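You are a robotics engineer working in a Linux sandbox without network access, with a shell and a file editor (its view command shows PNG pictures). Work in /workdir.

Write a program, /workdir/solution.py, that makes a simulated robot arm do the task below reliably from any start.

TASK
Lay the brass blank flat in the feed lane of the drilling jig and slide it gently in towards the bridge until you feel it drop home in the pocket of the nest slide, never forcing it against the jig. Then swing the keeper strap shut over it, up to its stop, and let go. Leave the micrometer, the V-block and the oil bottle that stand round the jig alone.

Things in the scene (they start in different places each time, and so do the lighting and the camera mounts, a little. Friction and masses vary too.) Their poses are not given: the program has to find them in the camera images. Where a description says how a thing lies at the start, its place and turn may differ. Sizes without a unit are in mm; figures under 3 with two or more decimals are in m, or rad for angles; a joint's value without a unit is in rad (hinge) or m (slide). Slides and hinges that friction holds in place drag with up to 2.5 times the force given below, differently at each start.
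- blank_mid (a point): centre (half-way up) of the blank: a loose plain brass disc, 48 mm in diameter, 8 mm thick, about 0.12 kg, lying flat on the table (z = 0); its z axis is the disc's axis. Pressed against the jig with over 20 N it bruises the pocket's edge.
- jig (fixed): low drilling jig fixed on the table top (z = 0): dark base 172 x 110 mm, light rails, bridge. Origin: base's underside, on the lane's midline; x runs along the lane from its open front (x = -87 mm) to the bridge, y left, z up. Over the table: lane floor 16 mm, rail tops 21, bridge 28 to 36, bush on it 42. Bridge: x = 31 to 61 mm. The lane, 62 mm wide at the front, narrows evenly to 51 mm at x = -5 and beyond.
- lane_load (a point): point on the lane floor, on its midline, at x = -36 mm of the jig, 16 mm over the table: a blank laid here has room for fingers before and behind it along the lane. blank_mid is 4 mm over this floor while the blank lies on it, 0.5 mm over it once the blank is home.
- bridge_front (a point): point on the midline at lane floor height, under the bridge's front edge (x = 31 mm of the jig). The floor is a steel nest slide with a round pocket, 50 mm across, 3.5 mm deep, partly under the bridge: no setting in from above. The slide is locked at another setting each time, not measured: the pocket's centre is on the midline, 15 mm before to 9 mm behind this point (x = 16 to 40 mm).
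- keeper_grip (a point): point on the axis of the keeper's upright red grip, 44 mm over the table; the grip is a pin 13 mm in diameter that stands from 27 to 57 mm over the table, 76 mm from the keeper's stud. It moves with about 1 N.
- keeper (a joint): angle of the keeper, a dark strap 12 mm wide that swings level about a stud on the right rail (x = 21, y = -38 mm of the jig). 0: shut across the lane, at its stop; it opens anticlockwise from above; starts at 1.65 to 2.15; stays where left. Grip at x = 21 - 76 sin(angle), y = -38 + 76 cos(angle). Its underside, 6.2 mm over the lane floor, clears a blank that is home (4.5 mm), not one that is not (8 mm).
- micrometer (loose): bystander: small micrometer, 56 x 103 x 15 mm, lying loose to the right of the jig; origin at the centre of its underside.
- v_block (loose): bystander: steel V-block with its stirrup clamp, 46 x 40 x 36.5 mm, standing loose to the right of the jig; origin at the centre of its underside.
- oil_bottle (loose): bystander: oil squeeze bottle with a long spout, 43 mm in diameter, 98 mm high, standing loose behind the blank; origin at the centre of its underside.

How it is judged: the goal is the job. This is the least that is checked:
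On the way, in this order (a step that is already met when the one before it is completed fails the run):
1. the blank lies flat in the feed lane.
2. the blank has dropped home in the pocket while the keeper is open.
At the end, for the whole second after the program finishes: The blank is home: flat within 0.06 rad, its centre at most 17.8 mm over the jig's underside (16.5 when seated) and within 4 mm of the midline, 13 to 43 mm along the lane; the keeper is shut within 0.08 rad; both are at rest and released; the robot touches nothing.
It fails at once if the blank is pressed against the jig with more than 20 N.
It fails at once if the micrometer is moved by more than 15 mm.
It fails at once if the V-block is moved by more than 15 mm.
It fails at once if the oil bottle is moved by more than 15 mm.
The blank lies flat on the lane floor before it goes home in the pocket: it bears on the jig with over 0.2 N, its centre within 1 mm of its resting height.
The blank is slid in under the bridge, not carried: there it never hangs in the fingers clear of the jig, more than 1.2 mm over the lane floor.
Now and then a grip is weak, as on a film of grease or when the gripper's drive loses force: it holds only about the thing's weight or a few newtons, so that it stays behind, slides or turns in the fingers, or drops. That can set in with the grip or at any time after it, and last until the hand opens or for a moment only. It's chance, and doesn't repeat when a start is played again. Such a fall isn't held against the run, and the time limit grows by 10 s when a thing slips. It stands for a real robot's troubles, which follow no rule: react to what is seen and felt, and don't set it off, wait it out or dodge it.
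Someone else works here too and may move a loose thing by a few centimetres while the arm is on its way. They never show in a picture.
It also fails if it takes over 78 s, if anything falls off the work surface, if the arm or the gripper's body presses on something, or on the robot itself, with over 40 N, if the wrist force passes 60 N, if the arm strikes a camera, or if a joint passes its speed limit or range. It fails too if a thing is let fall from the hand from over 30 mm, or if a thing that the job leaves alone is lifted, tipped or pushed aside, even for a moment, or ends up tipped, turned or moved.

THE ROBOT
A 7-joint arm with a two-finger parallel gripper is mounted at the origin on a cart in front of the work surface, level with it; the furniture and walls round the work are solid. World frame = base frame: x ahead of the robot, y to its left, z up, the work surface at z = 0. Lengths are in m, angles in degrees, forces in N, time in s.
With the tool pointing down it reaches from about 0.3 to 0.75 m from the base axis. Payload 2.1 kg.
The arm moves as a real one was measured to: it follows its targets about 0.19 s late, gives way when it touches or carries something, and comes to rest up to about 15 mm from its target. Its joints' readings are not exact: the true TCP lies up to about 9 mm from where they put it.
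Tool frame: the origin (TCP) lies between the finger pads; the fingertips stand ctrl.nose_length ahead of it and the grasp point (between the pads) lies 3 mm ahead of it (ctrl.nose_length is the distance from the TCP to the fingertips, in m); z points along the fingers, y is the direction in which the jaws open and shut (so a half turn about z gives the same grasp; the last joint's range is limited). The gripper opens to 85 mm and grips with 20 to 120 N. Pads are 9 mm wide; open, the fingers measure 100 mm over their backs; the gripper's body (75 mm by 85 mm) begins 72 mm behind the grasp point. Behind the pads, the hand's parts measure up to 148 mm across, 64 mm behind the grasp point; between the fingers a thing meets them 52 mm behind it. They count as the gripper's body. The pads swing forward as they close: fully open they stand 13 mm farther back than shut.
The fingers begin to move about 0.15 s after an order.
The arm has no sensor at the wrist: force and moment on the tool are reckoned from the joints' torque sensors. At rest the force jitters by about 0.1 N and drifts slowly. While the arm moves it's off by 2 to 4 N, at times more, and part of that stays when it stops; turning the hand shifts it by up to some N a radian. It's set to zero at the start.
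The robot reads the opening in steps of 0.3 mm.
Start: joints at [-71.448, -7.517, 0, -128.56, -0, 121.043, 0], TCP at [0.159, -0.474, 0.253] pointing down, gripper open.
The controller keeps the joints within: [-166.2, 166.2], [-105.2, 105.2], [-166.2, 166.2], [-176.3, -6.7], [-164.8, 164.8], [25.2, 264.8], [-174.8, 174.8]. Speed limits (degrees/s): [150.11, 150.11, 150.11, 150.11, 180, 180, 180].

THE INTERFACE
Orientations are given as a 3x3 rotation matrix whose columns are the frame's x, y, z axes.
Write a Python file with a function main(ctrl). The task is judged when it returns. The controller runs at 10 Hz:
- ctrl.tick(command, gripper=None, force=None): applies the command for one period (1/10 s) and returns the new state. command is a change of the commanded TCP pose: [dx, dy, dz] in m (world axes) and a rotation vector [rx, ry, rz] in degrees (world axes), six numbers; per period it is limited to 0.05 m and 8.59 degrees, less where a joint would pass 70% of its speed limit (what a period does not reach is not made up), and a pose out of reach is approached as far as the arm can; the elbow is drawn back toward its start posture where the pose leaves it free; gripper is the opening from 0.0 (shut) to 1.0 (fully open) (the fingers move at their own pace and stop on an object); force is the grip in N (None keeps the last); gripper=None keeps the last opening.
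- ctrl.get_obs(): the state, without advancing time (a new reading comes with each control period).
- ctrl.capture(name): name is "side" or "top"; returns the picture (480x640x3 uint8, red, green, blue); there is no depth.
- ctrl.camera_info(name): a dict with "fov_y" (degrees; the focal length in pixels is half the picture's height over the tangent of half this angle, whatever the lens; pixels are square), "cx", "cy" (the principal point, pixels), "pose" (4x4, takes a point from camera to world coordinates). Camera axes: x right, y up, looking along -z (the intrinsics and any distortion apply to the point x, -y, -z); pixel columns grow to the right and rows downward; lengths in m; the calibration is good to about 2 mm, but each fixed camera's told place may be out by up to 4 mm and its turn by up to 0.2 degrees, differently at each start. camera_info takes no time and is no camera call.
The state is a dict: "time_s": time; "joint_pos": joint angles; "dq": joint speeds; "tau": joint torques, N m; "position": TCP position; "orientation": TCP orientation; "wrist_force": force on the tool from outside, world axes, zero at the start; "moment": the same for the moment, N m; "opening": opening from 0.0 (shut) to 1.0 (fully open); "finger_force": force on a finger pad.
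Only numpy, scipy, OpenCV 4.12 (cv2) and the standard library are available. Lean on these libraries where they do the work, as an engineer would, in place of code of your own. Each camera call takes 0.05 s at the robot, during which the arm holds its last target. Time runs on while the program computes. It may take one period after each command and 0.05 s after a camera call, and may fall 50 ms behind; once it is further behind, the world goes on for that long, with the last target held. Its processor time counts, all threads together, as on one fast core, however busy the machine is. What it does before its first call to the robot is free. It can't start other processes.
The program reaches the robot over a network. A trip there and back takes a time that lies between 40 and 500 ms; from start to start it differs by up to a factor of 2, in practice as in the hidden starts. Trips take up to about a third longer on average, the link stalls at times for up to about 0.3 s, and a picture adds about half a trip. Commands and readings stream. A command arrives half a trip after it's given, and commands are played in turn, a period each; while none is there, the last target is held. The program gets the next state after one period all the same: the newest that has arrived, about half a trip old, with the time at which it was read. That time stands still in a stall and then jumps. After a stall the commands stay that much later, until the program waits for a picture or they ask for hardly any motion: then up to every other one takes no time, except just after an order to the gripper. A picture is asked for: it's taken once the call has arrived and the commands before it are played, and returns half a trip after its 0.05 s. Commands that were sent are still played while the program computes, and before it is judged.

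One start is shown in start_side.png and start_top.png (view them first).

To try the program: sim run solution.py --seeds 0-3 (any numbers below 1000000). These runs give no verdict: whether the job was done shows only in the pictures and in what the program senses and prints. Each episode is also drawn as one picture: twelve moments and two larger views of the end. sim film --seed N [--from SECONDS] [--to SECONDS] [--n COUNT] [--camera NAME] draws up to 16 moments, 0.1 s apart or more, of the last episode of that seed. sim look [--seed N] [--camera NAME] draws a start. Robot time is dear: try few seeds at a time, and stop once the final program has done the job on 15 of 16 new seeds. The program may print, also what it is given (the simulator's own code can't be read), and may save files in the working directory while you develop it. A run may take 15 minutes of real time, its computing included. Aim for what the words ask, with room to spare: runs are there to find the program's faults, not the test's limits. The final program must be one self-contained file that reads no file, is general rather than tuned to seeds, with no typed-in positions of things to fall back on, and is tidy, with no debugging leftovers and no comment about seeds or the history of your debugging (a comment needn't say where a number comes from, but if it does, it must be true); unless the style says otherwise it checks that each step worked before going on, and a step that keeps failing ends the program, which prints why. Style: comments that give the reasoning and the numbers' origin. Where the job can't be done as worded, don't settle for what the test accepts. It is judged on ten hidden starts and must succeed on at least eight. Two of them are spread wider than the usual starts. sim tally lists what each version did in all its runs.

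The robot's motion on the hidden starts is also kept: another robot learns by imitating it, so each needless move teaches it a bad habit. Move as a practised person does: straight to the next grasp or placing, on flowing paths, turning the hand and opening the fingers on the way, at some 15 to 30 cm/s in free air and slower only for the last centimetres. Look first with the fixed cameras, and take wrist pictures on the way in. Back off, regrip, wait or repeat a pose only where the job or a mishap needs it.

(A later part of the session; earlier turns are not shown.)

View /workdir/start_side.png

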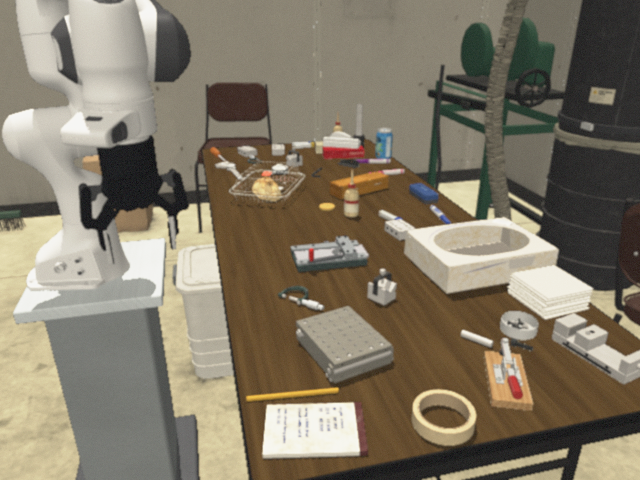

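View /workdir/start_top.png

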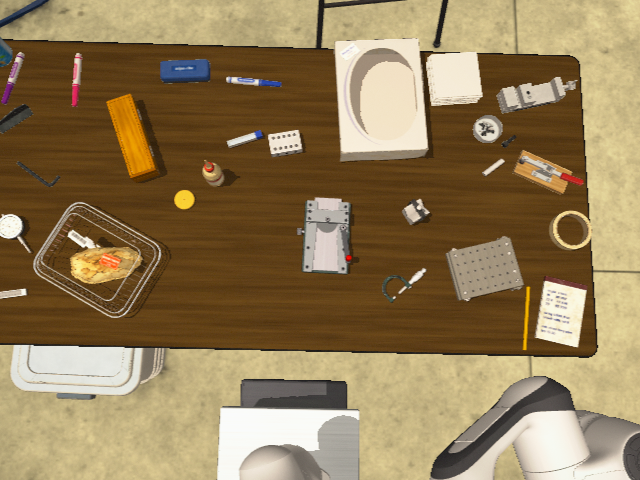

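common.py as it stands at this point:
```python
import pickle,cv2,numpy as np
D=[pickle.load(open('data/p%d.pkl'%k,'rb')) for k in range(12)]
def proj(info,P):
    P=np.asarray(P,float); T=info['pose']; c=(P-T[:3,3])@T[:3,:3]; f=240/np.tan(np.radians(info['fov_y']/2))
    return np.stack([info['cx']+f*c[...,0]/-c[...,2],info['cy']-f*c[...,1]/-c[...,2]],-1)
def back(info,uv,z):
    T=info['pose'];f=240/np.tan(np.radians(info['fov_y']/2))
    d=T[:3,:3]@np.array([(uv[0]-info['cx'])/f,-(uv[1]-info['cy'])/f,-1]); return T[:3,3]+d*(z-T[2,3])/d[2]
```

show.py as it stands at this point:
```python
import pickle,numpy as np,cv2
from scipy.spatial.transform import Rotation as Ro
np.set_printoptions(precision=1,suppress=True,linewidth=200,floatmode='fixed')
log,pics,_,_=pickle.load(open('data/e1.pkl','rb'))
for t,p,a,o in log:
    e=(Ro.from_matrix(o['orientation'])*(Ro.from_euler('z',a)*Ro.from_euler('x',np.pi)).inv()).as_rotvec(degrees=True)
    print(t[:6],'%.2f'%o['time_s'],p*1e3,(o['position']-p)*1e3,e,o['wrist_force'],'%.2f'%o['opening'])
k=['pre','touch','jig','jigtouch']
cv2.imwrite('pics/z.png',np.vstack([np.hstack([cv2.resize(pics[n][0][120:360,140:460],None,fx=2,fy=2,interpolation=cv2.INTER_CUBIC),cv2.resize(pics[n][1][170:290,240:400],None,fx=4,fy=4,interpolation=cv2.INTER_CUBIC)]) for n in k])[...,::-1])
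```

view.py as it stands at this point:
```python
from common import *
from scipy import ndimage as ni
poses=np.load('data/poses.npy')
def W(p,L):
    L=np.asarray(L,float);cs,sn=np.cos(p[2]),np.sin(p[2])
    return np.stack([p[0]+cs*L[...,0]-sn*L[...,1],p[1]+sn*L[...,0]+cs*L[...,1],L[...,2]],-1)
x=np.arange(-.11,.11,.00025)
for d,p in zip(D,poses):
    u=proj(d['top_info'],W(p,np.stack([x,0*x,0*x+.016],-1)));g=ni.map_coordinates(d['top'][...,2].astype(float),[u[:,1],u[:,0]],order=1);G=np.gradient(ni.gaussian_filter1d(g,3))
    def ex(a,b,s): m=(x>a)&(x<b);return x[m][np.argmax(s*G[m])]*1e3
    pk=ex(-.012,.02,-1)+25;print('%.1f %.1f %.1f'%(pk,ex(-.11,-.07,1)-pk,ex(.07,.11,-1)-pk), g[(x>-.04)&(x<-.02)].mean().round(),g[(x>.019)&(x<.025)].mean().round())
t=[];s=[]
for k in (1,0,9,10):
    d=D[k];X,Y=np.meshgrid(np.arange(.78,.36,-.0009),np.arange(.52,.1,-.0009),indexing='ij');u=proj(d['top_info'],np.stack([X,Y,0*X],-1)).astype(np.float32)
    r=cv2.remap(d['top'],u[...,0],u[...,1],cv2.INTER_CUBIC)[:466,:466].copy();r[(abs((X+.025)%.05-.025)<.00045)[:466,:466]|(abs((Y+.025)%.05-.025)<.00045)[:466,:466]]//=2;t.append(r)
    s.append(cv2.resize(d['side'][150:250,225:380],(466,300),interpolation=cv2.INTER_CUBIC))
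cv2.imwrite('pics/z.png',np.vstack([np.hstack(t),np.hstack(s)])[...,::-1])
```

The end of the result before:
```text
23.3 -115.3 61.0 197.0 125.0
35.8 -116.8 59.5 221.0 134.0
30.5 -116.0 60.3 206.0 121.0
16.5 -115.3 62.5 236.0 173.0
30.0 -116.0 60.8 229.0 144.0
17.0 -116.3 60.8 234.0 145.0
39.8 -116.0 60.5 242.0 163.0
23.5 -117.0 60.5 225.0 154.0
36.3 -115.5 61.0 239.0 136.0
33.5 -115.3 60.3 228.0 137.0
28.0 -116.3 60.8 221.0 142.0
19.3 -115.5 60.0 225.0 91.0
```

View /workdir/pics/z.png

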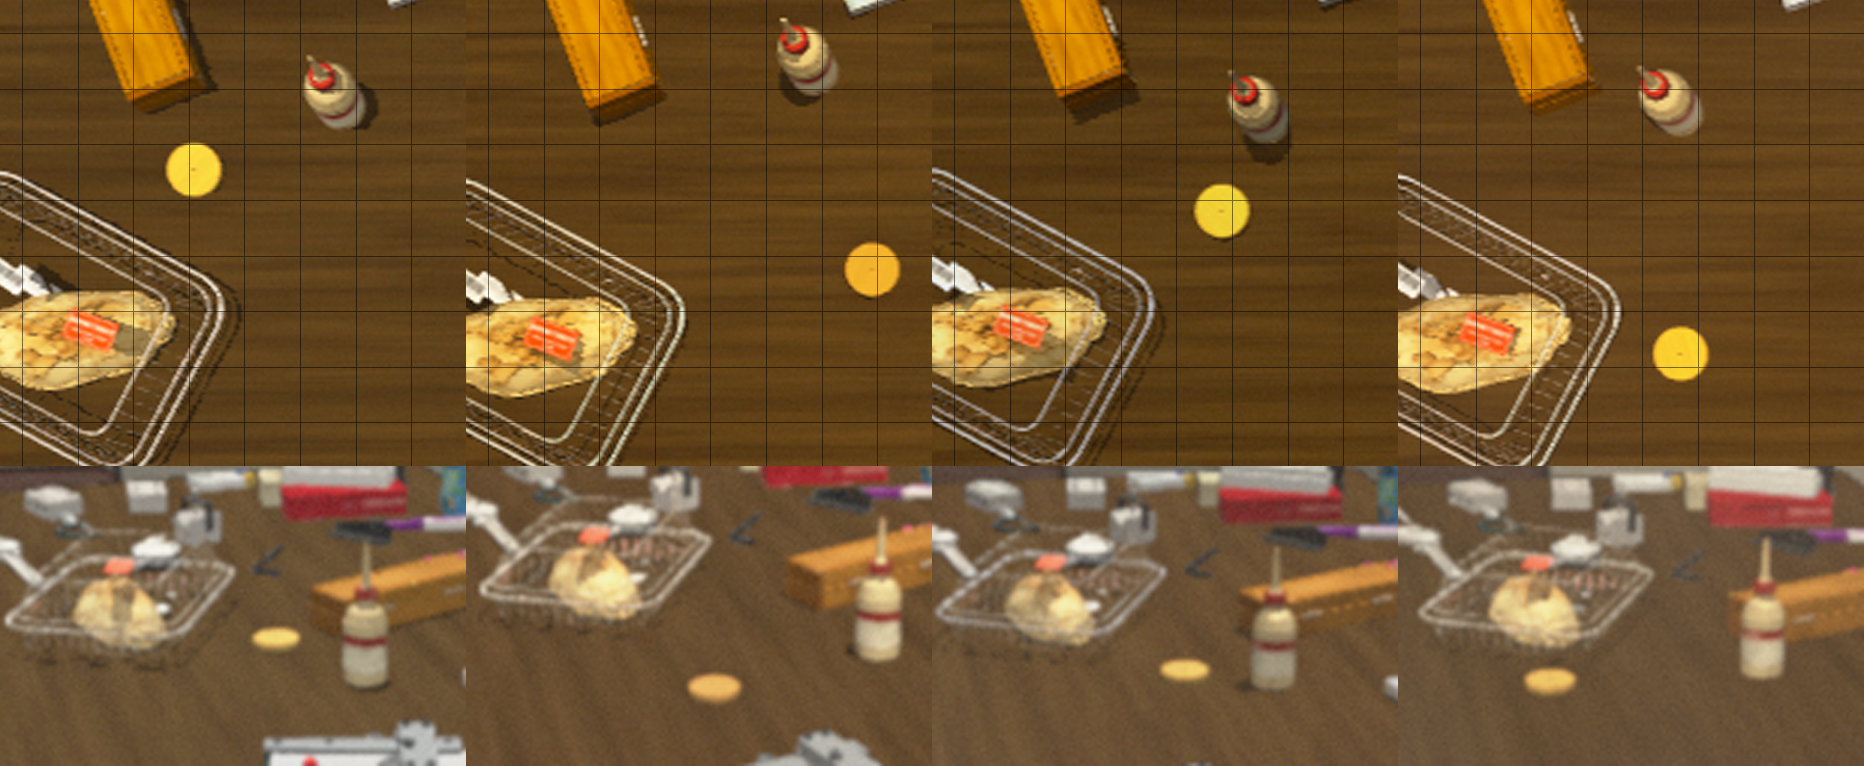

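```bash
cd /workdir; cat > solution.py <<'E'
"""Load a brass blank into a drilling jig and shut the keeper over it.

The top camera finds the jig, its pocket, the keeper and the blank, and so defines the working frame.
The joints' readings are off by several mm in that frame, more than the lane allows, so the side camera
looks at the fingers just before the grasp and at the blank just before it is laid down, and each touch
gives a height. The blank is laid in the lane, pushed in with the shut fingertips until they feel the
pocket stop it, and the keeper is swung shut by its grip.

Units: m, rad, N, s.
"""
from collections import deque

import cv2
import numpy as np
from scipy import ndimage, optimize
from scipy.spatial.transform import Rotation

MM = 1e-3
DT = 0.1
UP = np.array([0.0, 0.0, 1.0])

# Blank and jig, from the task's description.
BLANK_RADIUS, BLANK_HEIGHT = 24 * MM, 8 * MM
FLOOR, RAIL_TOP, BRIDGE_TOP = 16 * MM, 21 * MM, 36 * MM
STUD = np.array([21, -38]) * MM
KEEPER_ARM = 76 * MM
PIN_RADIUS, PIN_FOOT, PIN_TOP = 6.5 * MM, 27 * MM, 57 * MM
# Measured in top pictures: the screw heads on rails and bridge, and the slide's ends from the pocket's centre.
SCREWS = np.array([(x, side * y, z) for side in (1, -1) for x, y, z in (
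    (74, 42.5, 21), (54.7, 43.4, 36), (37, 43.4, 36), (-30, 42.5, 21), (-76, 42.5, 21))]) * MM
SLIDE_ENDS = (-116 * MM, 60.5 * MM)
# The bottle's red cap, triangulated from both cameras.
BOTTLE_RADIUS, BOTTLE_CAP = 21.5 * MM, 88 * MM
# A little before lane_load the lane is wider (56.6 mm), and the blank still lies wholly on the slide.
LAY_X = -46 * MM

# Gripper, from the robot's description: (100 mm over the backs - 85 mm) / 2 is a finger's thickness.
STROKE, FINGER = 85 * MM, 7.5 * MM
PICK_GAP = 78 * MM     # 15 mm either side of the blank: the side camera cannot judge depth before a touch
PIN_GAP = 40 * MM

TRAVEL = 0.30          # free-air speed
FEEL = 0.015           # speed of a touch: the impact stays under about 8 N
ACCELERATION = 0.6
TURN_RATE = np.radians(72)   # under the controller's 8.59 degrees a period

# The arm's links (a, d, alpha: modified DH of a Franka arm); they reproduce the reported TCP.
LINKS = ((0, .333, 0), (0, 0, -90), (0, .316, 90), (.0825, 0, 90), (-.0825, .384, -90), (0, 0, 90), (.088, 0, 90))
# An impedance model that reproduces a logged run to about 1 mm: gains at the joints and at the tool, and
# 90 % of the joints' friction (N m), so that making up for it does not set the arm hunting.
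JOINT_STIFFNESS, TOOL_STIFFNESS = np.diag([40, 30, 50, 25, 35, 25, 10]), np.diag([400, 400, 400, 15, 15, 15])
JOINT_DAMPING, TOOL_DAMPING = np.diag([4, 6, 5, 5, 3, 2, 1]), np.diag([37, 37, 37, 2, 2, 2])
FRICTION = 0.9 * np.array([0.6, 1.1, 0.55, 1.0, 0.6, 1.05, 0.3])


class Failure(Exception):
    """The job cannot go on."""


# ---------------------------------------------------------------- geometry

def heading(angle):
    return np.array([np.cos(angle), np.sin(angle), 0.0])


def at_height(point, z):
    return np.array([point[0], point[1], z])


def box(xs, ys, zs):
    """Corners of a box given in mm."""
    return np.array([(x, y, z) for x in xs for y in ys for z in zs]) * MM


def cylinder(centre, radius, *heights):
    """Points round an upright cylinder at the given heights."""
    angles = np.linspace(0, 2 * np.pi, 32, endpoint=False)
    return np.array([at_height(centre, z) + radius * heading(a) for z in heights for a in angles])


def bezier(points):
    """A smooth path from the first point to the last, drawn towards those in between."""
    t = np.linspace(0, 1, 60)[:, None, None]
    curve = np.array(points, float)[None]
    while curve.shape[1] > 1:
        curve = (1 - t) * curve[:, :-1] + t * curve[:, 1:]
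    return curve[:, 0]


class Camera:
    def __init__(self, info, shift=(0.0, 0.0)):
        self.info = info
        self.axes, self.place = info["pose"][:3, :3], info["pose"][:3, 3]
        self.focal = 240 / np.tan(np.radians(info["fov_y"] / 2))
        self.centre = np.array([info["cx"], info["cy"]]) + shift

    def project(self, points):
        local = (np.asarray(points) - self.place) @ self.axes
        return self.centre + self.focal * local[..., :2] * (1, -1) / -local[..., 2:]

    def on_plane(self, pixels, z):
        """Where the pixels' rays meet the height z."""
        flat = (np.asarray(pixels) - self.centre) * (1, -1) / self.focal
        rays = flat @ self.axes[:, :2].T - self.axes[:, 2]
        return self.place + rays * (z - self.place[2]) / rays[..., 2:]

    def slope(self, point):
        """Pixels per metre that the point moves along the world's axes (2 x 3)."""
        return (self.project(point + MM * np.eye(3)) - self.project(point)).T / MM

    def sample(self, layer, points):
        pixels = self.project(points)
        return ndimage.map_coordinates(layer, [pixels[..., 1], pixels[..., 0]], order=1, output=np.float32)


class Jig:
    def __init__(self, x, y, yaw):
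        self.origin, self.yaw = np.array([x, y, 0.0]), yaw
        self.along = heading(yaw)
        self.axes = np.column_stack([self.along, heading(yaw + np.pi / 2), UP])
        self.pocket = self.keeper = None

    def world(self, local):
        return self.origin + np.asarray(local) @ self.axes.T

    def local(self, point):
        return (point - self.origin) @ self.axes

    def pin(self, angle, z):
        """The axis of the keeper's grip at height z."""
        return self.world([STUD[0] - KEEPER_ARM * np.sin(angle), STUD[1] + KEEPER_ARM * np.cos(angle), z])

    def keeper_angle(self, point):
        x, y = self.local(point)[:2] - STUD
        return np.arctan2(-x, y)

    def covers(self, point):
        x, y, _ = self.local(point)
        return -87 * MM < x < 85 * MM and abs(y) < 55 * MM

    def in_lane(self, point):
        """Whether a blank centred here fits between the rails (0.7 mm allowed for the camera)."""
        x, y, _ = self.local(point)
        half_width = np.interp(x, [-87 * MM, -5 * MM], [31 * MM, 25.5 * MM])
        return -72 * MM < x < 45 * MM and abs(y) < half_width - BLANK_RADIUS + 0.7 * MM

    def bridge_shape(self):
        return self.world(box((31, 61), (-52, 52), (21, 36)))

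    def pin_shape(self):
        return cylinder(self.pin(self.keeper, 0), PIN_RADIUS, PIN_FOOT, PIN_TOP)

    def shape(self):
        """The jig's differently coloured parts, back to front as the side camera sees them."""
        slide = [(self.pocket + end) / MM for end in SLIDE_ENDS]
        strap = np.vstack([cylinder(end, 6 * MM, 22 * MM, PIN_FOOT)
                           for end in (self.world([*STUD, 0]), self.pin(self.keeper, 0))])
        boxes = (box((-87, 85), (-55, 55), (0, 12)), box((-87, 85), (-52.5, 52.5), (12, 21)),
                 box(slide, (-32, 32), (16,)), box((-87, 85), (28, 52.5), (21,)), box((-87, 85), (-52.5, -28), (21,)))
        return [*map(self.world, boxes), cylinder(self.world([self.pocket, 0, 0]), 25 * MM, FLOOR),
                self.bridge_shape(), self.world(box((31, 61), (-52, 52), (36,))), strap, self.pin_shape()]


def blank_shape(centre):
    top = centre[2] + BLANK_HEIGHT / 2
    return [cylinder(centre, BLANK_RADIUS, top - BLANK_HEIGHT, top), cylinder(centre, BLANK_RADIUS, top)]


# ---------------------------------------------------------------- vision

def yellowness(picture):
    return picture[..., :2].mean(-1, dtype=np.float32) - picture[..., 2]


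def redness(picture):
    """Near 1 for pure red, at most about 0.4 for the brown table, whatever the brightness."""
    red, green = picture[..., 0].astype(np.float32), picture[..., 1]
    return (red - green) / (red + 20)


def blobs(mask):
    """Area, centre and pixels of each connected patch."""
    count, labels, stats, centres = cv2.connectedComponentsWithStats(mask.astype(np.uint8))
    for i in range(1, count):
        x, y, w, h, area = stats[i]
        yield area, centres[i], np.argwhere(labels[y:y + h, x:x + w] == i)[:, ::-1] + (x, y)


def match(camera, picture, parts, backdrop=None, reach=1, focus=None):
    """The pixel shift at which a drawing of convex parts explains the picture best.

    The parts are painted in order, each in whatever flat colour fits best, over the backdrop (an earlier
    picture) or over a flat colour. Only the surroundings of `focus` (default: all parts) are compared.
    """
    fine, margin = 6, reach + 3
    span = camera.project(np.vstack(parts) if focus is None else focus)
    low = np.floor(span.min(0)).astype(int) - margin - reach - 2
    high = np.ceil(span.max(0)).astype(int) + margin + reach + 3
    if (low < 0).any() or (high > picture.shape[1::-1]).any():
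        raise Failure("something that I need to see is at the edge of the picture")
    size = tuple(high - low)
    canvas = np.zeros((size[1] * fine, size[0] * fine), np.uint8)
    for label, part in enumerate(parts, 1):
        outline = ((camera.project(part) - low + 0.5) * fine - 0.5) * 16
        cv2.fillConvexPoly(canvas, cv2.convexHull(outline.round().astype(np.int32)), label, shift=4)
    cover = np.dstack([cv2.GaussianBlur(cv2.resize(np.float32(canvas == label), size, interpolation=cv2.INTER_AREA),
                                        (0, 0), 0.7) for label in range(len(parts) + 1)])
    window = np.zeros(size[::-1], np.uint8)
    cv2.fillConvexPoly(window, cv2.convexHull((span - low).round().astype(np.int32)), 1)
    window = ndimage.distance_transform_edt(window == 0) <= margin
    crop = np.s_[low[1]:high[1], low[0]:high[0]]
    seen = picture[crop][window].reshape(window.sum(), -1).astype(float)
    behind = None if backdrop is None else backdrop[crop][window].reshape(seen.shape)

    def misfit(shift):
        move = np.array([[1, 0, shift[0]], [0, 1, shift[1]]], float)
        layers = cv2.warpAffine(cover, move, size, borderMode=cv2.BORDER_REPLICATE)[window]
        if behind is not None:
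            layers = np.hstack([layers, layers[:, :1] * behind])
        layers = layers.astype(float)
        colours = np.linalg.solve(layers.T @ layers + 1e-3 * np.eye(layers.shape[1]), layers.T @ seen)
        return np.square(layers @ colours - seen).mean()

    steps = range(-reach, reach + 1)
    start = np.array(min(((u, v) for u in steps for v in steps), key=misfit), float)
    simplex = start + [(-0.3, -0.3), (0.4, 0), (0, 0.4)]
    return optimize.minimize(misfit, start, method="Nelder-Mead",
                             options=dict(initial_simplex=simplex, xatol=0.04, fatol=np.inf)).x


def find_jig(camera, picture):
    """Coarse search for a light plate with the jig's screw pattern, then a fit to the screw heads."""
    light = picture[..., 2].astype(np.float32)      # the table has hardly any blue in it
    dots = cv2.morphologyEx(light, cv2.MORPH_BLACKHAT, np.ones((5, 5), np.uint8))
    cell = 2.5 * MM
    grid = np.stack(np.meshgrid(np.arange(0.22, 0.86, cell), np.arange(-0.42, 0.32, cell), RAIL_TOP,
                                indexing="ij"), -1)[:, :, 0]
    maps = camera.sample(light, grid), camera.sample(cv2.GaussianBlur(dots, (0, 0), 1), grid)
    half = 46
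    patch = np.stack(np.meshgrid(*[np.arange(-half, half + 1) * cell] * 2, 0, indexing="ij"), -1)[:, :, 0]
    candidates = []
    for yaw in np.radians(np.arange(-54, 55, 3)):
        local = Jig(0, 0, yaw).local(patch)[..., :2]
        plate = (abs(local[..., 0]) < 86 * MM) & (abs(local[..., 1]) < 53 * MM)
        heads = sum(np.exp(-np.square(local - screw[:2]).sum(-1) / (2 * (3.5 * MM) ** 2)) for screw in SCREWS)
        score = sum(cv2.matchTemplate(layer, np.float32(template), cv2.TM_CCOEFF_NORMED)
                    for layer, template in zip(maps, (plate, heads)))
        i, j = np.unravel_index(score.argmax(), score.shape)
        candidates.append((score[i, j], *grid[i + half, j + half, :2], yaw))
    pose = np.array(max(candidates)[1:])

    def head_near(pixel):
        for _ in range(5):
            u, v = pixel.round().astype(int)
            vs, us = np.mgrid[v - 3:v + 4, u - 3:u + 4]
            weight = (dots[vs, us] + 0.1) * np.exp(-((us - pixel[0]) ** 2 + (vs - pixel[1]) ** 2) / 4)
            pixel = np.array([(weight * us).sum(), (weight * vs).sum()]) / weight.sum()
        return pixel

    for _ in range(2):
        heads = np.array([head_near(pixel) for pixel in camera.project(Jig(*pose).world(SCREWS))])
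        fit = optimize.least_squares(lambda p: (camera.project(Jig(*p).world(SCREWS)) - heads).ravel(),
                                     pose, loss="cauchy", f_scale=0.3, x_scale=(MM, MM, 0.01))
        pose = fit.x
    # The strap can hide one screw and a shadow spoil another.
    if (np.linalg.norm(fit.fun.reshape(-1, 2), axis=1) < 0.7).sum() < 7:
        raise Failure("I cannot find the jig")
    return Jig(*pose)


def find_pocket(camera, picture, jig):
    """The pocket's centre along the lane: its near rim is an arc from light floor to darker bottom."""
    light = np.log(picture[..., 2] + np.float32(10))
    centres = np.arange(14, 42.1, 0.25) * MM
    arc = np.array([heading(a) for a in np.radians(np.arange(130, 231, 5))])
    middles = np.array([(x, 0, FLOOR) for x in centres])[:, None]
    outside, inside = (camera.sample(light, jig.world(middles + r * MM * arc)) for r in (26.5, 23.5))
    return centres[np.median(outside - inside, axis=1).argmax()]


def find_keeper(camera, picture, jig):
    """The keeper's angle, from where along its circle the grip's red shows; None if it does not."""
    angles = np.arange(-0.3, 2.5, 0.01)
    pins = np.array([[jig.pin(a, z * MM) for z in (38, 44, 50)] for a in angles])
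    red = ndimage.uniform_filter1d(camera.sample(redness(picture), pins).mean(1), 9)
    if red.max() < 0.4:
        return None
    weight = np.maximum(red - 0.7 * red.max(), 0) * (abs(angles - angles[red.argmax()]) < 0.2)
    return np.average(angles, weights=weight)


def find_blank(camera, picture, jig):
    """The blank's centre from above: the roundest yellow patch of its size, or any such patch on the jig."""
    candidates = []
    for area, pixel, pixels in blobs((yellowness(picture) > 95) & (picture[..., 1] > 110)):
        place = camera.on_plane(pixel, BLANK_HEIGHT)
        if not (0.25 < np.hypot(*place[:2]) < 0.8 and area > 50):
            continue
        radius = BLANK_RADIUS * np.linalg.norm(camera.slope(place)[0])
        _, outer = cv2.minEnclosingCircle(pixels.astype(np.float32))
        oddness = abs(area / (np.pi * radius ** 2) - 1) + abs(outer / radius - 1)
        if oddness < 0.4 or jig.covers(place):
            candidates.append((oddness, pixel, pixels))
    if not candidates:
        raise Failure("I cannot find the blank")
    _, pixel, pixels = min(candidates, key=lambda candidate: candidate[0])

    centre = camera.on_plane(pixel, FLOOR + BLANK_HEIGHT / 2)
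    if not jig.covers(centre):
        centre = camera.on_plane(pixel, BLANK_HEIGHT / 2)
    elif jig.local(centre)[0] > 0:
        # The bridge hides part of it: go by its rear edge.
        rear = jig.local(camera.on_plane(pixels, FLOOR + BLANK_HEIGHT / 2))[:, 0].min() - 0.5 * MM
        return jig.world([rear + BLANK_RADIUS, *jig.local(centre)[1:]])
    centre = refine_blank(camera, picture, centre)
    if jig.covers(centre) and not jig.in_lane(centre):
        centre[2] += (RAIL_TOP - FLOOR) / 2        # tilted, one edge on a rail
    return centre


def refine_blank(camera, picture, centre, backdrop=None):
    shift = match(camera, picture, blank_shape(centre), backdrop, reach=2)
    return camera.on_plane(camera.project(centre) + shift, centre[2])


def find_obstacles(camera, picture, blank):
    """What the hand must keep clear of near the blank: the bottle's axis (or None) and all else that is not table."""
    caps = [camera.on_plane(pixel, BOTTLE_CAP) for area, pixel, _ in blobs(redness(picture) > 0.62) if 12 < area < 150]
    caps = [cap for cap in caps if cap[0] > blank[0] - 0.03 and np.linalg.norm((cap - blank)[:2]) < 0.25]
    bottle = min(caps, key=lambda cap: np.linalg.norm(cap - blank), default=None)

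    # Shadows are darker than the table, things are lighter. The clutter's top edges stand about 45 mm high.
    u, v = camera.project(blank).round().astype(int)
    green = picture[..., 1]
    table = np.median(green[max(v - 50, 0):v + 50, max(u - 50, 0):u + 50])
    pixels = np.argwhere(green > 1.5 * table + 10)[:, ::-1]
    pixels = pixels[np.linalg.norm(camera.on_plane(pixels, blank[2]) - blank, axis=1) > BLANK_RADIUS + 5 * MM]
    clutter = camera.on_plane(pixels, 45 * MM)
    return bottle, clutter[np.linalg.norm((clutter - blank)[:, :2], axis=1) < 0.1]


def clearance(points, place, yaw, half_sizes):
    """Least level distance of the points from a rectangle (across, along the jaws) round the hand."""
    offsets = (np.atleast_2d(points) - place) @ np.column_stack([heading(yaw), heading(yaw + np.pi / 2)])
    outside = abs(offsets) - half_sizes
    return (np.linalg.norm(np.maximum(outside, 0), axis=1) + np.minimum(outside.max(1), 0)).min(initial=1.0)


# ---------------------------------------------------------------- the arm

def jacobian(joints, tcp):
    frame, columns = np.eye(4), []
    for (a, d, alpha), angle in zip(LINKS, joints):
        ca, sa, c, s = np.cos(np.radians(alpha)), np.sin(np.radians(alpha)), np.cos(angle), np.sin(angle)
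        frame = frame @ [[c, -s, 0, a], [s * ca, c * ca, -sa, -d * sa], [s * sa, c * sa, ca, d * ca], [0, 0, 0, 1]]
        columns.append([*np.cross(frame[:3, 2], tcp - frame[:3, 3]), *frame[:3, 2]])
    return np.array(columns).T


class Arm:
    """Moves the hand, pointing down, in the top camera's frame. Yaw is the heading of the tool's x axis."""

    def __init__(self, ctrl):
        self.ctrl = ctrl
        # Kalman filter over the seven joints' offsets (0.004 rad make some 4 mm at the TCP), the top camera's
        # level error, and how far off centre the blank sits across the pads.
        self.errors = np.zeros(10)
        self.covariance = np.diag(np.square([0.004] * 7 + [3.5 * MM] * 2 + [2 * MM]))
        self.read(ctrl.get_obs())
        self.target = self.tcp
        self.yaw = np.arctan2(self.axes[1, 0], self.axes[0, 0])
        self.sent = self.tcp, Rotation.from_matrix(self.axes)
        self.trail = deque([self.target] * 7, maxlen=7)
        self.trim = np.zeros(3)
        self.speed = 0.0
        self.order = None, None
        self.readings = deque(maxlen=12)

    def read(self, state):
        self.state = state
        self.joints = np.radians(state["joint_pos"])
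        self.jacobian = jacobian(self.joints, state["position"])
        self.sensitivity = np.hstack([self.jacobian[:3], np.eye(3)[:, :2], np.zeros((3, 1))])
        self.offset = self.sensitivity @ self.errors
        self.tcp, self.axes = state["position"] + self.offset, state["orientation"]
        self.gap = state["opening"] * STROKE

    def learn(self, rows, surprise, noise):
        """Take in a measurement that is `surprise` off its prediction. The hand stays where it is."""
        rows, before = np.atleast_2d(rows), self.offset
        spread = rows @ self.covariance @ rows.T + noise ** 2 * np.eye(len(rows))
        gain = self.covariance @ rows.T @ np.linalg.inv(spread)
        self.errors = self.errors + gain @ np.atleast_1d(surprise)
        self.covariance = self.covariance - gain @ rows @ self.covariance
        self.read(self.state)
        self.target = self.target + self.offset - before
        self.trail.extend([point + self.offset - before for point in self.trail])

    def learn_height(self, surprise):
        self.learn(self.sensitivity[2], surprise, 0.4 * MM)

    def nose(self, gap):
        """TCP to fingertips. The pads swing on an arc; these numbers give it the stated 13 mm."""
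        def arc(width):
            return np.sqrt((57.15 * MM) ** 2 - (width / 2 - 5.2 * MM) ** 2)
        return self.ctrl.nose_length + arc(gap) - arc(0)

    def tip_height(self):
        """Height of the lower fingertip."""
        return self.tcp[2] - self.nose(self.gap) - abs(self.axes[2, 1]) * (self.gap / 2 + FINGER)

    def fingers(self, gap, force=None):
        """Order the fingers to move; it goes out with the next step."""
        self.order = gap / STROKE, force

    def step(self, target, yaw, free=True):
        """One period towards a pose. Left alone, friction stops the arm some 5 mm short, so it is made up for."""
        velocity = np.r_[target - self.target, 0, 0, yaw - self.yaw] / DT
        if free:
            # Integrate the distance from the recent path, not from one point of it: the link's delay varies.
            # At speed, and against an obstacle, that distance says nothing about a steady error.
            trail = np.array(self.trail)
            recent = np.concatenate([np.linspace(a, b, 10) for a, b in zip(trail[1:5], trail[2:6])]) - self.tcp
            miss = recent[np.linalg.norm(recent, axis=1).argmin()]
            pace = np.linalg.norm(np.diff(trail, axis=0), axis=1).max() / DT
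            self.trim += 0.15 * np.clip(miss, -3 * MM, 3 * MM) / (1 + (pace / 0.05) ** 2)

        jac = self.jacobian
        inverse = np.linalg.pinv(jac)
        elbow_drift = -0.2 * self.joints[2] * (np.eye(7) - inverse @ jac)[:, 2]
        to_go = inverse @ (np.r_[target - self.tcp, 0, 0, 0] + 0.2 * velocity) + elbow_drift
        torque = (FRICTION * np.clip(to_go / 0.003, -1, 1)
                  + (JOINT_DAMPING + jac.T @ TOOL_DAMPING @ jac) @ inverse @ velocity)
        # Leaving 0.11 s of lag in every direction alike keeps the path's shape without exciting the arm.
        lead = jac @ np.linalg.solve(JOINT_STIFFNESS + jac.T @ TOOL_STIFFNESS @ jac, torque) - 0.11 * velocity

        position = target - self.offset + self.trim + lead[:3]
        rotation = Rotation.from_rotvec(lead[3:]) * Rotation.from_euler("xz", [np.pi, yaw])
        move, turn = position - self.sent[0], (rotation * self.sent[1].inv()).as_rotvec(degrees=True)
        move *= 0.048 / max(np.linalg.norm(move), 0.048)       # the controller would drop what is over its limits
        turn *= 8.5 / max(np.linalg.norm(turn), 8.5)
        self.sent = self.sent[0] + move, Rotation.from_rotvec(turn, degrees=True) * self.sent[1]
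        self.target, self.yaw, self.speed = target, yaw, np.linalg.norm(velocity[:3])
        self.trail.append(target)

        (opening, force), self.order = self.order, (None, None)
        last_time = self.state["time_s"]
        self.read(self.ctrl.tick(np.r_[move, turn], gripper=opening, force=force))
        self.fresh = self.state["time_s"] > last_time + 0.3 * DT
        if self.fresh:
            self.readings.append((self.state["time_s"], self.state["position"], self.state["wrist_force"]))

    def follow(self, path, yaw=None, speed=TRAVEL, end_speed=0.0, turn_from=0.0, free=True, watch=None):
        """Run along a path, turning to `yaw` over the part after `turn_from`. False if `watch` stopped it."""
        distances = np.r_[0, np.cumsum(np.linalg.norm(np.diff(path, axis=0), axis=1))]
        length, start_yaw = max(distances[-1], 1e-6), self.yaw
        turn = 0.0 if yaw is None else yaw - start_yaw
        speed = min(speed, TURN_RATE * length * (1 - turn_from) / max(abs(turn), 1e-6))
        done, pace = 0.0, self.speed
        while done < length:
            # Braking is gentler than starting, which lets the lagging arm arrive without overshoot.
            braking = 0.6 * ACCELERATION
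            can_stop = np.sqrt(end_speed ** 2 + 2 * braking * (length - done) + (braking * DT / 2) ** 2) - braking * DT / 2
            pace = min(speed, pace + ACCELERATION * DT, max(can_stop, end_speed, 0.005))
            done = min(done + pace * DT, length)
            share = np.clip((done / length - turn_from) / (1 - turn_from), 0, 1)
            self.step(np.array([np.interp(done, distances, axis) for axis in path.T]), start_yaw + share * turn, free)
            if watch and watch(done / length):
                return False
        return True

    def glide(self, *points, **how):
        return self.follow(bezier([self.target, *points]), **how)

    def velocity(self):
        if len(self.readings) < 2:
            return np.zeros(3)
        (t0, p0, _), (t1, p1, _) = self.readings[-2], self.readings[-1]
        return (p1 - p0) / (t1 - t0)

    def force_against(self, direction):
        """How much the force against a direction has just risen. Only changes count: the reading's bias wanders."""
        forces = [-force @ direction for _, _, force in self.readings]
        return forces[-1] - np.median(forces[:-2])

    def feel(self, direction, distance):
        """Creep on until something stops the hand, and leave the target there. False if nothing does."""
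        start, stalled = self.target, 0
        for _ in range(round(distance / FEEL / DT) + 25):
            # While the link stalls I would be pressing on blind, so I wait for it.
            self.step(self.target + direction * FEEL * DT * self.fresh, self.yaw, free=not stalled)
            if self.fresh:
                stalled = stalled + 1 if self.velocity() @ direction < 0.35 * FEEL else 0
                force, behind = self.force_against(direction), (self.target - self.tcp) @ direction
                if force > 8 or (stalled and force > 3) or (stalled >= 2 and force > 2) or (stalled and behind > 12 * MM):
                    self.target = self.target - behind * direction
                    self.trail.extend([self.target] * 7)
                    self.speed = 0.0
                    return True
            if (self.tcp - start) @ direction > distance:
                break
        return False

    def move_fingers(self, gap, force=None, rise=0.0):
        """Move the fingers on the spot, and wait until they are there or have met something."""
        self.fingers(gap, force)
        start, before = self.target, self.gap
        for tick in range(1, 16):
            last = self.gap
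            self.step(start + UP * rise * min(tick / 2, 1), self.yaw, free=False)
            if self.fresh and abs(self.gap - before) > 2 * MM and (abs(self.gap - last) < 0.5 * MM or abs(self.gap - gap) < MM):
                return

    def look(self, camera):
        """A picture, once the hand is slow enough for the state to belong to it."""
        for _ in range(10):
            self.step(self.target, self.yaw)
            if self.fresh and np.linalg.norm(self.velocity()) < 0.03:
                break
        picture = self.ctrl.capture(camera)
        self.read(self.ctrl.get_obs())
        self.trail.extend([self.target] * 3)
        return picture

    def shape(self, eye):
        """The hand's parts, back to front as seen from `eye`, and the fingers alone. Sizes from side pictures."""
        half, tip = self.gap / 2 / MM, self.nose(self.gap) / MM

        def place(side, width, ys, back):
            return self.tcp + box((-width, width), [side * (half + y) for y in ys], [tip - b for b in back]) @ self.axes.T

        def finger(side):
            blade = place(side, 4.5, (1, 7.5), (0, 24))
            plate, lining = place(side, 10, (1, 7), (24, 54)), place(side, 4.5, (0, 1), (0, 46))
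            backing, knuckle = place(side, 7, (7, 12), (24, 56)), place(side, 16, (-6, 26), (57, 100))
            return [lining, blade, plate, backing, knuckle][::1 if side == near else -1]

        near = 1 if (eye - self.tcp) @ self.axes[:, 1] > 0 else -1
        return finger(-near) + finger(near), np.vstack([place(side, 4.5, (0, 7.5), (0, 36)) for side in (1, -1)])


# ---------------------------------------------------------------- the job

class Job:
    def __init__(self, ctrl):
        self.ctrl = ctrl
        self.top = Camera(ctrl.camera_info("top"))
        top_view, side_view = ctrl.capture("top"), ctrl.capture("side")
        self.jig = jig = find_jig(self.top, top_view)
        jig.pocket = find_pocket(self.top, top_view, jig)
        self.survey(top_view)

        # The two cameras' told poses disagree by a pixel or two. Line the side camera up with the top one,
        # once at the blank and once at the jig, and keep its view of the scene without the blank.
        info = ctrl.camera_info("side")
        side = Camera(info)
        self.side_at_table = Camera(info, match(side, side_view, blank_shape(self.blank), reach=5))
        self.side_at_jig = Camera(info, match(side, side_view, jig.shape(), reach=3))
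        hole = np.zeros(side_view.shape[:2], np.uint8)
        outline = self.side_at_table.project(blank_shape(self.blank)[0]).round().astype(np.int32)
        cv2.fillConvexPoly(hole, cv2.convexHull(outline), 1)
        self.backdrop = cv2.inpaint(side_view, cv2.dilate(hole, np.ones((5, 5), np.uint8)), 3, cv2.INPAINT_TELEA)
        self.blank_contrast = self.new_yellow(side_view).max()

        self.arm = Arm(ctrl)
        self.hand_seen = False
        self.hang = None       # how far the held blank's centre is below the TCP

    def survey(self, picture):
        self.jig.keeper = find_keeper(self.top, picture, self.jig)
        if self.jig.keeper is None:
            raise Failure("I cannot find the keeper's grip")
        self.blank = find_blank(self.top, picture, self.jig)
        self.bottle, self.clutter = find_obstacles(self.top, picture, self.blank)

    def step_aside_and_survey(self):
        """After a mishap: take the arm out of the top camera's view of the work and look again."""
        arm = self.arm
        aside = np.array([0.28, -0.32, 0.17])
        arm.glide(at_height(arm.target, 0.16), at_height(arm.target, 0.18), aside)
        self.survey(arm.look("top"))

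    def new_yellow(self, picture):
        """Yellow that is not in the backdrop, averaged over the size of the blank in the side view."""
        return cv2.blur(yellowness(picture) - yellowness(self.backdrop), (11, 5))

    def bottle_clearance(self, place, yaw):
        """The hand's linkage measures 148 mm along the jaws and its body 75 mm across them, at the bottle's neck."""
        if self.bottle is None:
            return 1.0
        return min(clearance(self.bottle, place, yaw, (20 * MM, 74 * MM)) - BOTTLE_RADIUS,
                   clearance(self.bottle, place, yaw, (38 * MM, 43 * MM)) - 8 * MM)

    def grasp_yaw(self):
        """Jaws along the side camera's line of sight, as far as the surroundings allow.

        Shutting then centres the blank in the one direction that this camera cannot judge.
        """
        if self.jig.covers(self.blank):
            return self.jig.yaw - np.pi / 2
        sight = self.blank - self.side_at_table.place
        best = np.arctan2(sight[1], sight[0]) - np.pi / 2

        def merit(yaw):
            room = min(clearance(self.clutter, self.blank, yaw, (11 * MM, PICK_GAP / 2 + 12 * MM)),
                       self.bottle_clearance(self.blank, yaw))
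            return min(room, 15 * MM) / MM - 10 * (yaw - best) ** 2
        return max(best + np.radians(np.arange(-90, 90, 5)), key=merit)

    def route(self, via_start, via_end, goal, yaw, turn_from=0.0):
        """A path to the goal, bowed towards the robot no more than passing the bottle needs."""
        def bowed(bow):
            middle = (via_start + via_end) / 2 - (bow, 0, 0)
            return bezier([self.arm.target, via_start, via_start, middle, via_end, goal])

        def merit(bow):
            path = bowed(bow)
            share = np.r_[0, np.cumsum(np.linalg.norm(np.diff(path, axis=0), axis=1))]
            share = np.clip((share / share[-1] - turn_from) / (1 - turn_from), 0, 1)
            room = min(self.bottle_clearance(point, self.arm.yaw + s * (yaw - self.arm.yaw))
                       for point, s in zip(path[::2], share[::2]))
            return min(room, 25 * MM) - 0.02 * bow
        return bowed(max((0.0, 0.08, 0.16, 0.24), key=merit))

    def look_at_blank(self):
        """From just above the blank: where it is now (it may have been moved) and where the fingers really are."""
        arm, side = self.arm, self.side_at_table
        picture = arm.look("side")
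        if not self.hand_seen:
            parts, fingers = arm.shape(side.place)
            shift = match(side, picture, parts, self.backdrop, reach=5, focus=fingers)
            arm.learn(side.slope(arm.tcp) @ arm.sensitivity, shift, 0.3)
            self.hand_seen = True
        if self.jig.covers(self.blank):
            return True

        corners = side.project(cylinder(self.blank, 0.07, self.blank[2]))
        (u0, v0), (u1, v1) = corners.min(0).astype(int), corners.max(0).astype(int) + 1
        _, contrast, _, (u, v) = cv2.minMaxLoc(self.new_yellow(picture)[v0:v1, u0:u1])
        if contrast < 0.35 * self.blank_contrast:
            return False
        rough = side.on_plane((u0 + u, v0 + v), self.blank[2])
        seen = refine_blank(side, yellowness(picture), rough, yellowness(self.backdrop))
        if np.linalg.norm(seen - self.blank) > 5 * MM:      # else the top camera's place is the better one
            self.blank = seen
        return True

    def pick(self):
        """Grasp the blank. True if it is between the fingers."""
        arm, nose = self.arm, self.arm.nose(PICK_GAP)
        level = self.blank[2] - BLANK_HEIGHT / 2
        # With the tips 50 mm up, the near finger leaves the side camera a free view of the blank.
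        hover, yaw = at_height(self.blank, level + 50 * MM + nose), self.grasp_yaw()
        arm.fingers(PICK_GAP)
        if np.linalg.norm((hover - arm.target)[:2]) > 0.06:
            above = hover + 0.07 * UP
            arm.follow(self.route(arm.target + 0.2 * (above - arm.target), above, hover, yaw), yaw)
        else:
            arm.glide(at_height(arm.target, hover[2]), hover, yaw=yaw)
        if not self.look_at_blank():
            print("The blank is not where it was.")
            self.step_aside_and_survey()
            return False

        # The blank is only 8 mm thick and the hand's height is uncertain, so the fingertips feel for the table.
        arm.glide(at_height(self.blank, hover[2] - 5 * MM), at_height(self.blank, hover[2] - 15 * MM),
                  at_height(self.blank, level + 8 * MM + nose), yaw=self.grasp_yaw(), speed=0.12, end_speed=FEEL)
        on_table = level < MM
        touched = arm.feel(-UP, 20 * MM if on_table else 9 * MM)
        height = arm.tip_height()
        if on_table and not touched:
            raise Failure("I cannot feel the table")
        if height - level > 5.5 * MM:
            print("A finger came down on something.")
            return False
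        if on_table:
            arm.learn_height(-height)

        # The pads swing forward as they shut; the hand rises by as much, so that they do not scrape.
        arm.move_fingers(0, 40, rise=arm.nose(2 * BLANK_RADIUS) - arm.nose(arm.gap) + 0.5 * MM)
        if not self.holding():
            print("The fingers did not close on the blank.")
            arm.move_fingers(PICK_GAP)
            return False
        self.hang = arm.tcp[2] - self.blank[2]
        arm.errors[9] = (self.blank - arm.tcp) @ arm.axes[:, 0]
        arm.covariance[9], arm.covariance[:, 9] = 0, 0
        arm.covariance[9, 9] = (1.5 * MM) ** 2
        return True

    def holding(self):
        return abs(self.arm.gap - 2 * BLANK_RADIUS) < 5 * MM

    def held_blank(self):
        arm = self.arm
        return arm.tcp + arm.errors[9] * arm.axes[:, 0] + self.hang * arm.axes[:, 2]

    def lay(self):
        """Carry the blank to the lane and put it down there. True if it came down on the floor."""
        arm, jig = self.arm, self.jig
        yaw = jig.yaw - np.pi / 2       # jaws along the lane, where there is room for the fingers

        def hand_for(underside):
            return jig.world([LAY_X, 0, underside + BLANK_HEIGHT / 2 + self.hang]) - arm.errors[9] * heading(yaw)

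        def lost(_):
            return not self.holding()

        # The carry stays low, over the jig's 42 mm bush, so that a blank that slips has not far to fall.
        hover, start = hand_for(44 * MM), arm.target
        path = self.route(at_height(start, hover[2] + 20 * MM), hover + 15 * MM * UP, hover, yaw, 0.15)
        if arm.follow(path, yaw, turn_from=0.15, watch=lost):
            picture = arm.look("side")
        if not self.holding():
            print("The blank slipped out of the fingers.")
            if np.linalg.norm((arm.tcp - start)[:2]) > 30 * MM:
                self.step_aside_and_survey()
            return False

        side, centre = self.side_at_jig, self.held_blank()
        shift = match(side, yellowness(picture), [*blank_shape(centre), jig.pin_shape()], yellowness(self.backdrop),
                      reach=3, focus=blank_shape(centre)[0])
        rows = arm.sensitivity.copy()
        rows[:, 9] = arm.axes[:, 0]
        arm.learn(side.slope(centre) @ rows, shift, 0.2)

        # It slows down before the rails' height in case it should come down on one.
        arm.glide(hand_for(38 * MM), hand_for(RAIL_TOP + 2 * MM), speed=0.08, end_speed=FEEL, watch=lost)
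        touched = self.holding() and arm.feel(-UP, 13 * MM)
        excess = self.held_blank()[2] - BLANK_HEIGHT / 2 - FLOOR
        laid = touched and self.holding() and excess < 3 * MM
        if laid:
            arm.learn_height(-excess)
            self.blank = self.held_blank()
        arm.move_fingers(2 * BLANK_RADIUS + 10 * MM)
        if not laid:
            print("The blank did not come down on the lane's floor in my fingers.")
            self.step_aside_and_survey()
        return laid

    def push_home(self):
        """Push the blank along the lane with the shut fingertips. True if the pocket is felt to stop it."""
        arm, jig = self.arm, self.jig
        nose = arm.nose(0)

        def hand_at(x, tips):
            return jig.world([x, 0, tips + nose])

        # The tips run 1.5 mm over the floor, where they still bear on a blank that has dropped 3.5 mm.
        low, over = FLOOR + 1.5 * MM, FLOOR + BLANK_HEIGHT + 16 * MM
        behind = jig.local(self.blank)[0] - BLANK_RADIUS - FINGER - 7 * MM
        home = jig.pocket + MM - BLANK_RADIUS - FINGER      # the pocket is 2 mm wider than the blank

        def shut_when_clear(_):
            if arm.target[2] > FLOOR + BLANK_HEIGHT + 4 * MM + nose:
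                arm.fingers(0, 20)

        far = np.linalg.norm(arm.target - hand_at(behind, low)) > 0.1
        rise = arm.target if far else at_height(arm.target, over + nose)
        turn = hand_at(behind, 0.15 if far else over)
        arm.glide(rise, rise, turn, hand_at(behind, over), hand_at(behind, low + 2 * MM), yaw=jig.yaw - np.pi / 2,
                  speed=TRAVEL if far else 0.12, end_speed=0.02, watch=shut_when_clear)

        def blocked(_):
            return arm.force_against(jig.along) > 7

        near_home = hand_at(max(home - 7 * MM, behind + 2 * MM), low)
        corner = hand_at(behind, low)
        arrived = arm.glide(corner, corner, corner, near_home, speed=0.045, end_speed=FEEL, watch=blocked)
        stopped = arrived and arm.feel(jig.along, 14 * MM)
        short = home - jig.local(arm.tcp)[0]
        if not stopped:
            arm.target = arm.tcp
        return stopped and abs(short) < 4 * MM

    def swing_keeper(self, goal):
        """Take the keeper by its grip and swing it to an angle (0: against its stop). True if it is seen there."""
        arm, jig = self.arm, self.jig
        # Tips at 42 mm have 15 mm of the grip and clear the bridge. The jaws face along the grip's path,
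        # so that a pad drives it and nothing depends on friction.
        grip = 42 * MM + arm.nose(2 * PIN_RADIUS)
        over = PIN_TOP + 22 * MM + arm.nose(0)

        def yaw_at(angle):
            return jig.yaw + angle - np.pi / 2

        def open_when_clear(_):
            if arm.target[2] > BRIDGE_TOP + 10 * MM + arm.nose(0):
                arm.fingers(PIN_GAP)

        back = arm.target - 6 * MM * jig.along
        lift, top = at_height(back, over), jig.pin(jig.keeper, over + 12 * MM)
        arm.glide(back, lift, lift, top, top, jig.pin(jig.keeper, over - 10 * MM), yaw=yaw_at(jig.keeper),
                  speed=0.2, end_speed=0.05, turn_from=0.08, watch=open_when_clear)
        arm.glide(jig.pin(jig.keeper, grip), speed=0.08)
        arm.move_fingers(0, 20)

        def lost(_):
            return abs(arm.gap - 2 * PIN_RADIUS) > 5 * MM

        if not lost(0):
            end = goal if goal else 0.07       # the last 5 mm to the stop are felt
            arc = np.array([jig.pin(angle, grip) for angle in np.linspace(jig.keeper, end, 40)])
            if arm.follow(arc, yaw_at(goal), speed=0.1, end_speed=0 if goal else FEEL, free=False, watch=lost) and not goal:
                arm.feel(jig.along, 14 * MM)
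        arm.move_fingers(PIN_GAP - 10 * MM)
        arm.glide(at_height(arm.target, over + 25 * MM), speed=0.2)

        seen = find_keeper(self.side_at_jig, arm.look("side"), jig)
        if seen is None:
            self.step_aside_and_survey()
        else:
            jig.keeper = seen
        return abs(jig.keeper - goal) < (0.2 if goal else 0.05)

    def load(self):
        for _ in range(6):
            if not self.jig.in_lane(self.blank) and not (self.pick() and self.lay()):
                continue
            if self.push_home():
                return
            print("I did not feel the blank stop in the pocket.")
            self.arm.glide(self.arm.target - 8 * MM * self.jig.along, speed=0.05)
            self.step_aside_and_survey()
        raise Failure("I could not get the blank home in six attempts")

    def shut_keeper(self):
        for _ in range(3):
            if self.swing_keeper(0):
                return
            print(f"The keeper is still {self.jig.keeper:.2f} rad open.")
        raise Failure("the keeper will not shut")


def main(ctrl):
    try:
        job = Job(ctrl)
        job.load()
        job.shut_keeper()
        print("The blank is home and the keeper is shut.")
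    except Failure as reason:
        print(f"Stopped: {reason}.")
E
cat > vtest.py <<'E'
from common import D,pickle
from solution import *
import time
np.set_printoptions(precision=2,suppress=True,linewidth=200)
log,pics,_,_=pickle.load(open('data/e1.pkl','rb'))
class C:
    nose_length=.022
    def __init__(s,d):s.d=d
    def camera_info(s,n):return s.d[n+'_info']
    def capture(s,n):return s.d[n]
    def get_obs(s):return pics['start'][2]
P=np.load('data/poses.npy')
for d,p in zip(D,P):
    t=time.time();J=Job(C(d));t=time.time()-t;j=J.jig;s=Camera(d['side_info'])
    print('%.2fs'%t,(np.r_[j.origin[:2],j.yaw]-p)*1e3,'pk %.1f k %.2f %.2f'%(j.pocket*1e3,j.keeper,find_keeper(J.side_at_jig,d['side'],j)),J.blank*1e3,J.bottle*1e3,J.side_at_table.centre-s.centre,J.side_at_jig.centre-J.side_at_table.centre,'%.0f'%np.degrees(J.grasp_yaw()),J.blank_contrast.round())
    # cap height
    r=redness(d['side']);u=J.side_at_table.project(J.bottle);zs=np.arange(.06,.12,.001);print('   cap',zs[ndimage.gaussian_filter1d(J.side_at_table.sample(r,np.array([J.top.on_plane(J.top.project(J.bottle),z) for z in zs])),2).argmax()].round(3),'clear %.0f %.0f'%(1e3*J.bottle_clearance(J.blank,J.grasp_yaw()),1e3*clearance(J.clutter,J.blank,J.grasp_yaw(),(.011,.051))))
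J=Job(C(D[1]))
for n in ('pre','low','touch','jig'):
    J.arm.read(pics[n][2]);side=J.side_at_table;parts,f=J.arm.shape(side.place);t=time.time();print(n,match(side,pics[n][1],parts,J.backdrop,5,f),time.time()-t)
E
OMP_NUM_THREADS=1 python3 vtest.py
```

```text
0.30s [0.07 0.01 0.15] pk 23.5 k 1.87 1.87 [536.77 153.55   4.  ] [715.95 206.95  88.  ] [2.54 1.16] [0.51 0.63] -12 67.0
   cap 0.088 clear 124 1000
0.27s [ 0.08 -0.02  0.06] pk 35.5 k 2.11 2.10 [626.07 343.95   4.  ] [680.68 213.67  88.  ] [-1.43  0.12] [-0.18  0.72] -14 67.0
   cap 0.089 clear 54 37
Traceback (most recent call last):
  File "/workdir/vtest.py", line 15, in <module>
    print('%.2fs'%t,(np.r_[j.origin[:2],j.yaw]-p)*1e3,'pk %.1f k %.2f %.2f'%(j.pocket*1e3,j.keeper,find_keeper(J.side_at_jig,d['side'],j)),J.blank*1e3,J.bottle*1e3,J.side_at_table.centre-s.centre,J.side_at_jig.centre-J.side_at_table.centre,'%.0f'%np.degrees(J.grasp_yaw()),J.blank_contrast.round())
                                                                                                                                                       ~~~~~~~~^~~~
TypeError: unsupported operand type(s) for *: 'NoneType' and 'float'
```

```bash
cd /workdir; python3 - <<'E'
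s=open('solution.py').read()
a=s.index("def find_obstacles");b=s.index("    # Shadows are darker")
s=s[:a]+'''def find_obstacles(camera, picture, jig, blank):
    """What the hand must keep clear of: any red cap that could be the bottle's, and the clutter near the blank."""
    caps = [camera.on_plane(pixel, BOTTLE_CAP) for area, pixel, _ in blobs(redness(picture) > 0.55) if 8 < area < 150]
    grip = jig.pin(jig.keeper, BOTTLE_CAP)
    bottles = np.reshape([cap for cap in caps if np.linalg.norm(cap - grip) > 0.04], (-1, 3))

'''+s[b:]
s=s.replace("return bottle, clutter","return bottles, clutter").replace("self.bottle, self.clutter = find_obstacles(self.top, picture, self.blank)","self.bottles, self.clutter = find_obstacles(self.top, picture, self.jig, self.blank)")
s=s.replace("        if self.bottle is None:\n            return 1.0\n","").replace("self.bottle,","self.bottles,")
open('solution.py','w').write(s)
s=open('vtest.py').read()
s=s.replace("j=J.jig;","j=J.jig;J.bottle=min(J.bottles,key=lambda b:np.linalg.norm(b-(.68,.22,0)));")
open('vtest.py','w').write(s)
E
OMP_NUM_THREADS=1 python3 vtest.py
```

```text
0.27s [0.07 0.01 0.15] pk 23.5 k 1.87 1.87 [536.77 153.55   4.  ] [716.5  206.69  88.  ] [2.54 1.16] [0.51 0.63] -12 67.0
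   cap 0.088 clear 124 1000
0.26s [ 0.08 -0.02  0.06] pk 35.5 k 2.11 2.10 [626.07 343.95   4.  ] [684.88 213.17  88.  ] [-1.43  0.12] [-0.18  0.72] -14 67.0
   cap 0.088 clear 58 37
0.25s [ 0.06 -0.    0.05] pk 30.5 k 2.02 2.00 [449.28 222.23   4.  ] [718.25 225.98  88.  ] [-1.65 -1.28] [-0.03  0.9 ] -8 69.0
   cap 0.089 clear 220 43
0.26s [ 0.09 -0.    0.04] pk 17.5 k 1.88 1.86 [374.29 228.62   4.  ] [740.9 214.5  88. ] [1.07 0.96] [-0.37  0.2 ] -6 68.0
   cap 0.089 clear 90 81
0.26s [ 0.04 -0.01 -0.03] pk 30.5 k 1.84 1.82 [456.35 189.32   4.  ] [702.68 192.8   88.  ] [0.55 0.09] [1.11 0.75] -9 73.0
   cap 0.089 clear 197 1000
0.27s [ 0.04 -0.02  0.07] pk 17.2 k 1.85 1.82 [573.09 261.81   4.  ] [692.54 170.47  88.  ] [-0.65 -1.14] [0.22 0.53] -12 72.0
   cap 0.089 clear 92 50
0.27s [ 0.04 -0.   -0.23] pk 39.8 k 1.97 1.96 [497.15 215.78   4.  ] [752.04 246.07  88.  ] [ 1.01 -0.8 ] [-0.29  0.22] -10 68.0
   cap 0.088 clear 202 39
0.26s [ 0.09 -0.01  0.19] pk 22.5 k 2.09 2.07 [435.39 235.58   4.  ] [744.46 262.29  88.  ] [-1.63  0.  ] [-0.15  0.45] -8 68.0
   cap 0.089 clear 93 35
0.26s [0.08 0.01 0.33] pk 37.0 k 1.85 1.85 [456.31 226.96   4.  ] [675.68 267.44  88.  ] [1.11 1.08] [0.36 0.37] -8 70.0
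   cap 0.089 clear 168 34
0.27s [0.1  0.01 0.03] pk 33.0 k 2.12 2.11 [588.99 257.27   4.  ] [671.59 219.62  88.  ] [-3.61 -0.21] [-0.09  0.77] -13 68.0
   cap 0.089 clear 43 61
0.27s [ 0.06 -0.09  0.57] pk 28.0 k 1.73 1.61 [461.49 264.8    4.  ] [677.86 266.56  88.  ] [-1.07 -1.15] [0.17 0.52] 32 75.0
   cap 0.089 clear 49 14
0.26s [ 0.06 -0.01 -0.19] pk 20.0 k 2.12 2.14 [369.47 251.18   4.  ] [676.86 196.58  88.  ] [ 1.3  -1.42] [0.55 0.24] -5 68.0
   cap 0.089 clear 78 48
pre [ 4.52 -0.14] 0.019585371017456055
low [-1.21  0.43] 0.01787281036376953
touch [-1.25  0.3 ] 0.018056154251098633
jig [-1.34  0.4 ] 0.023007631301879883
```

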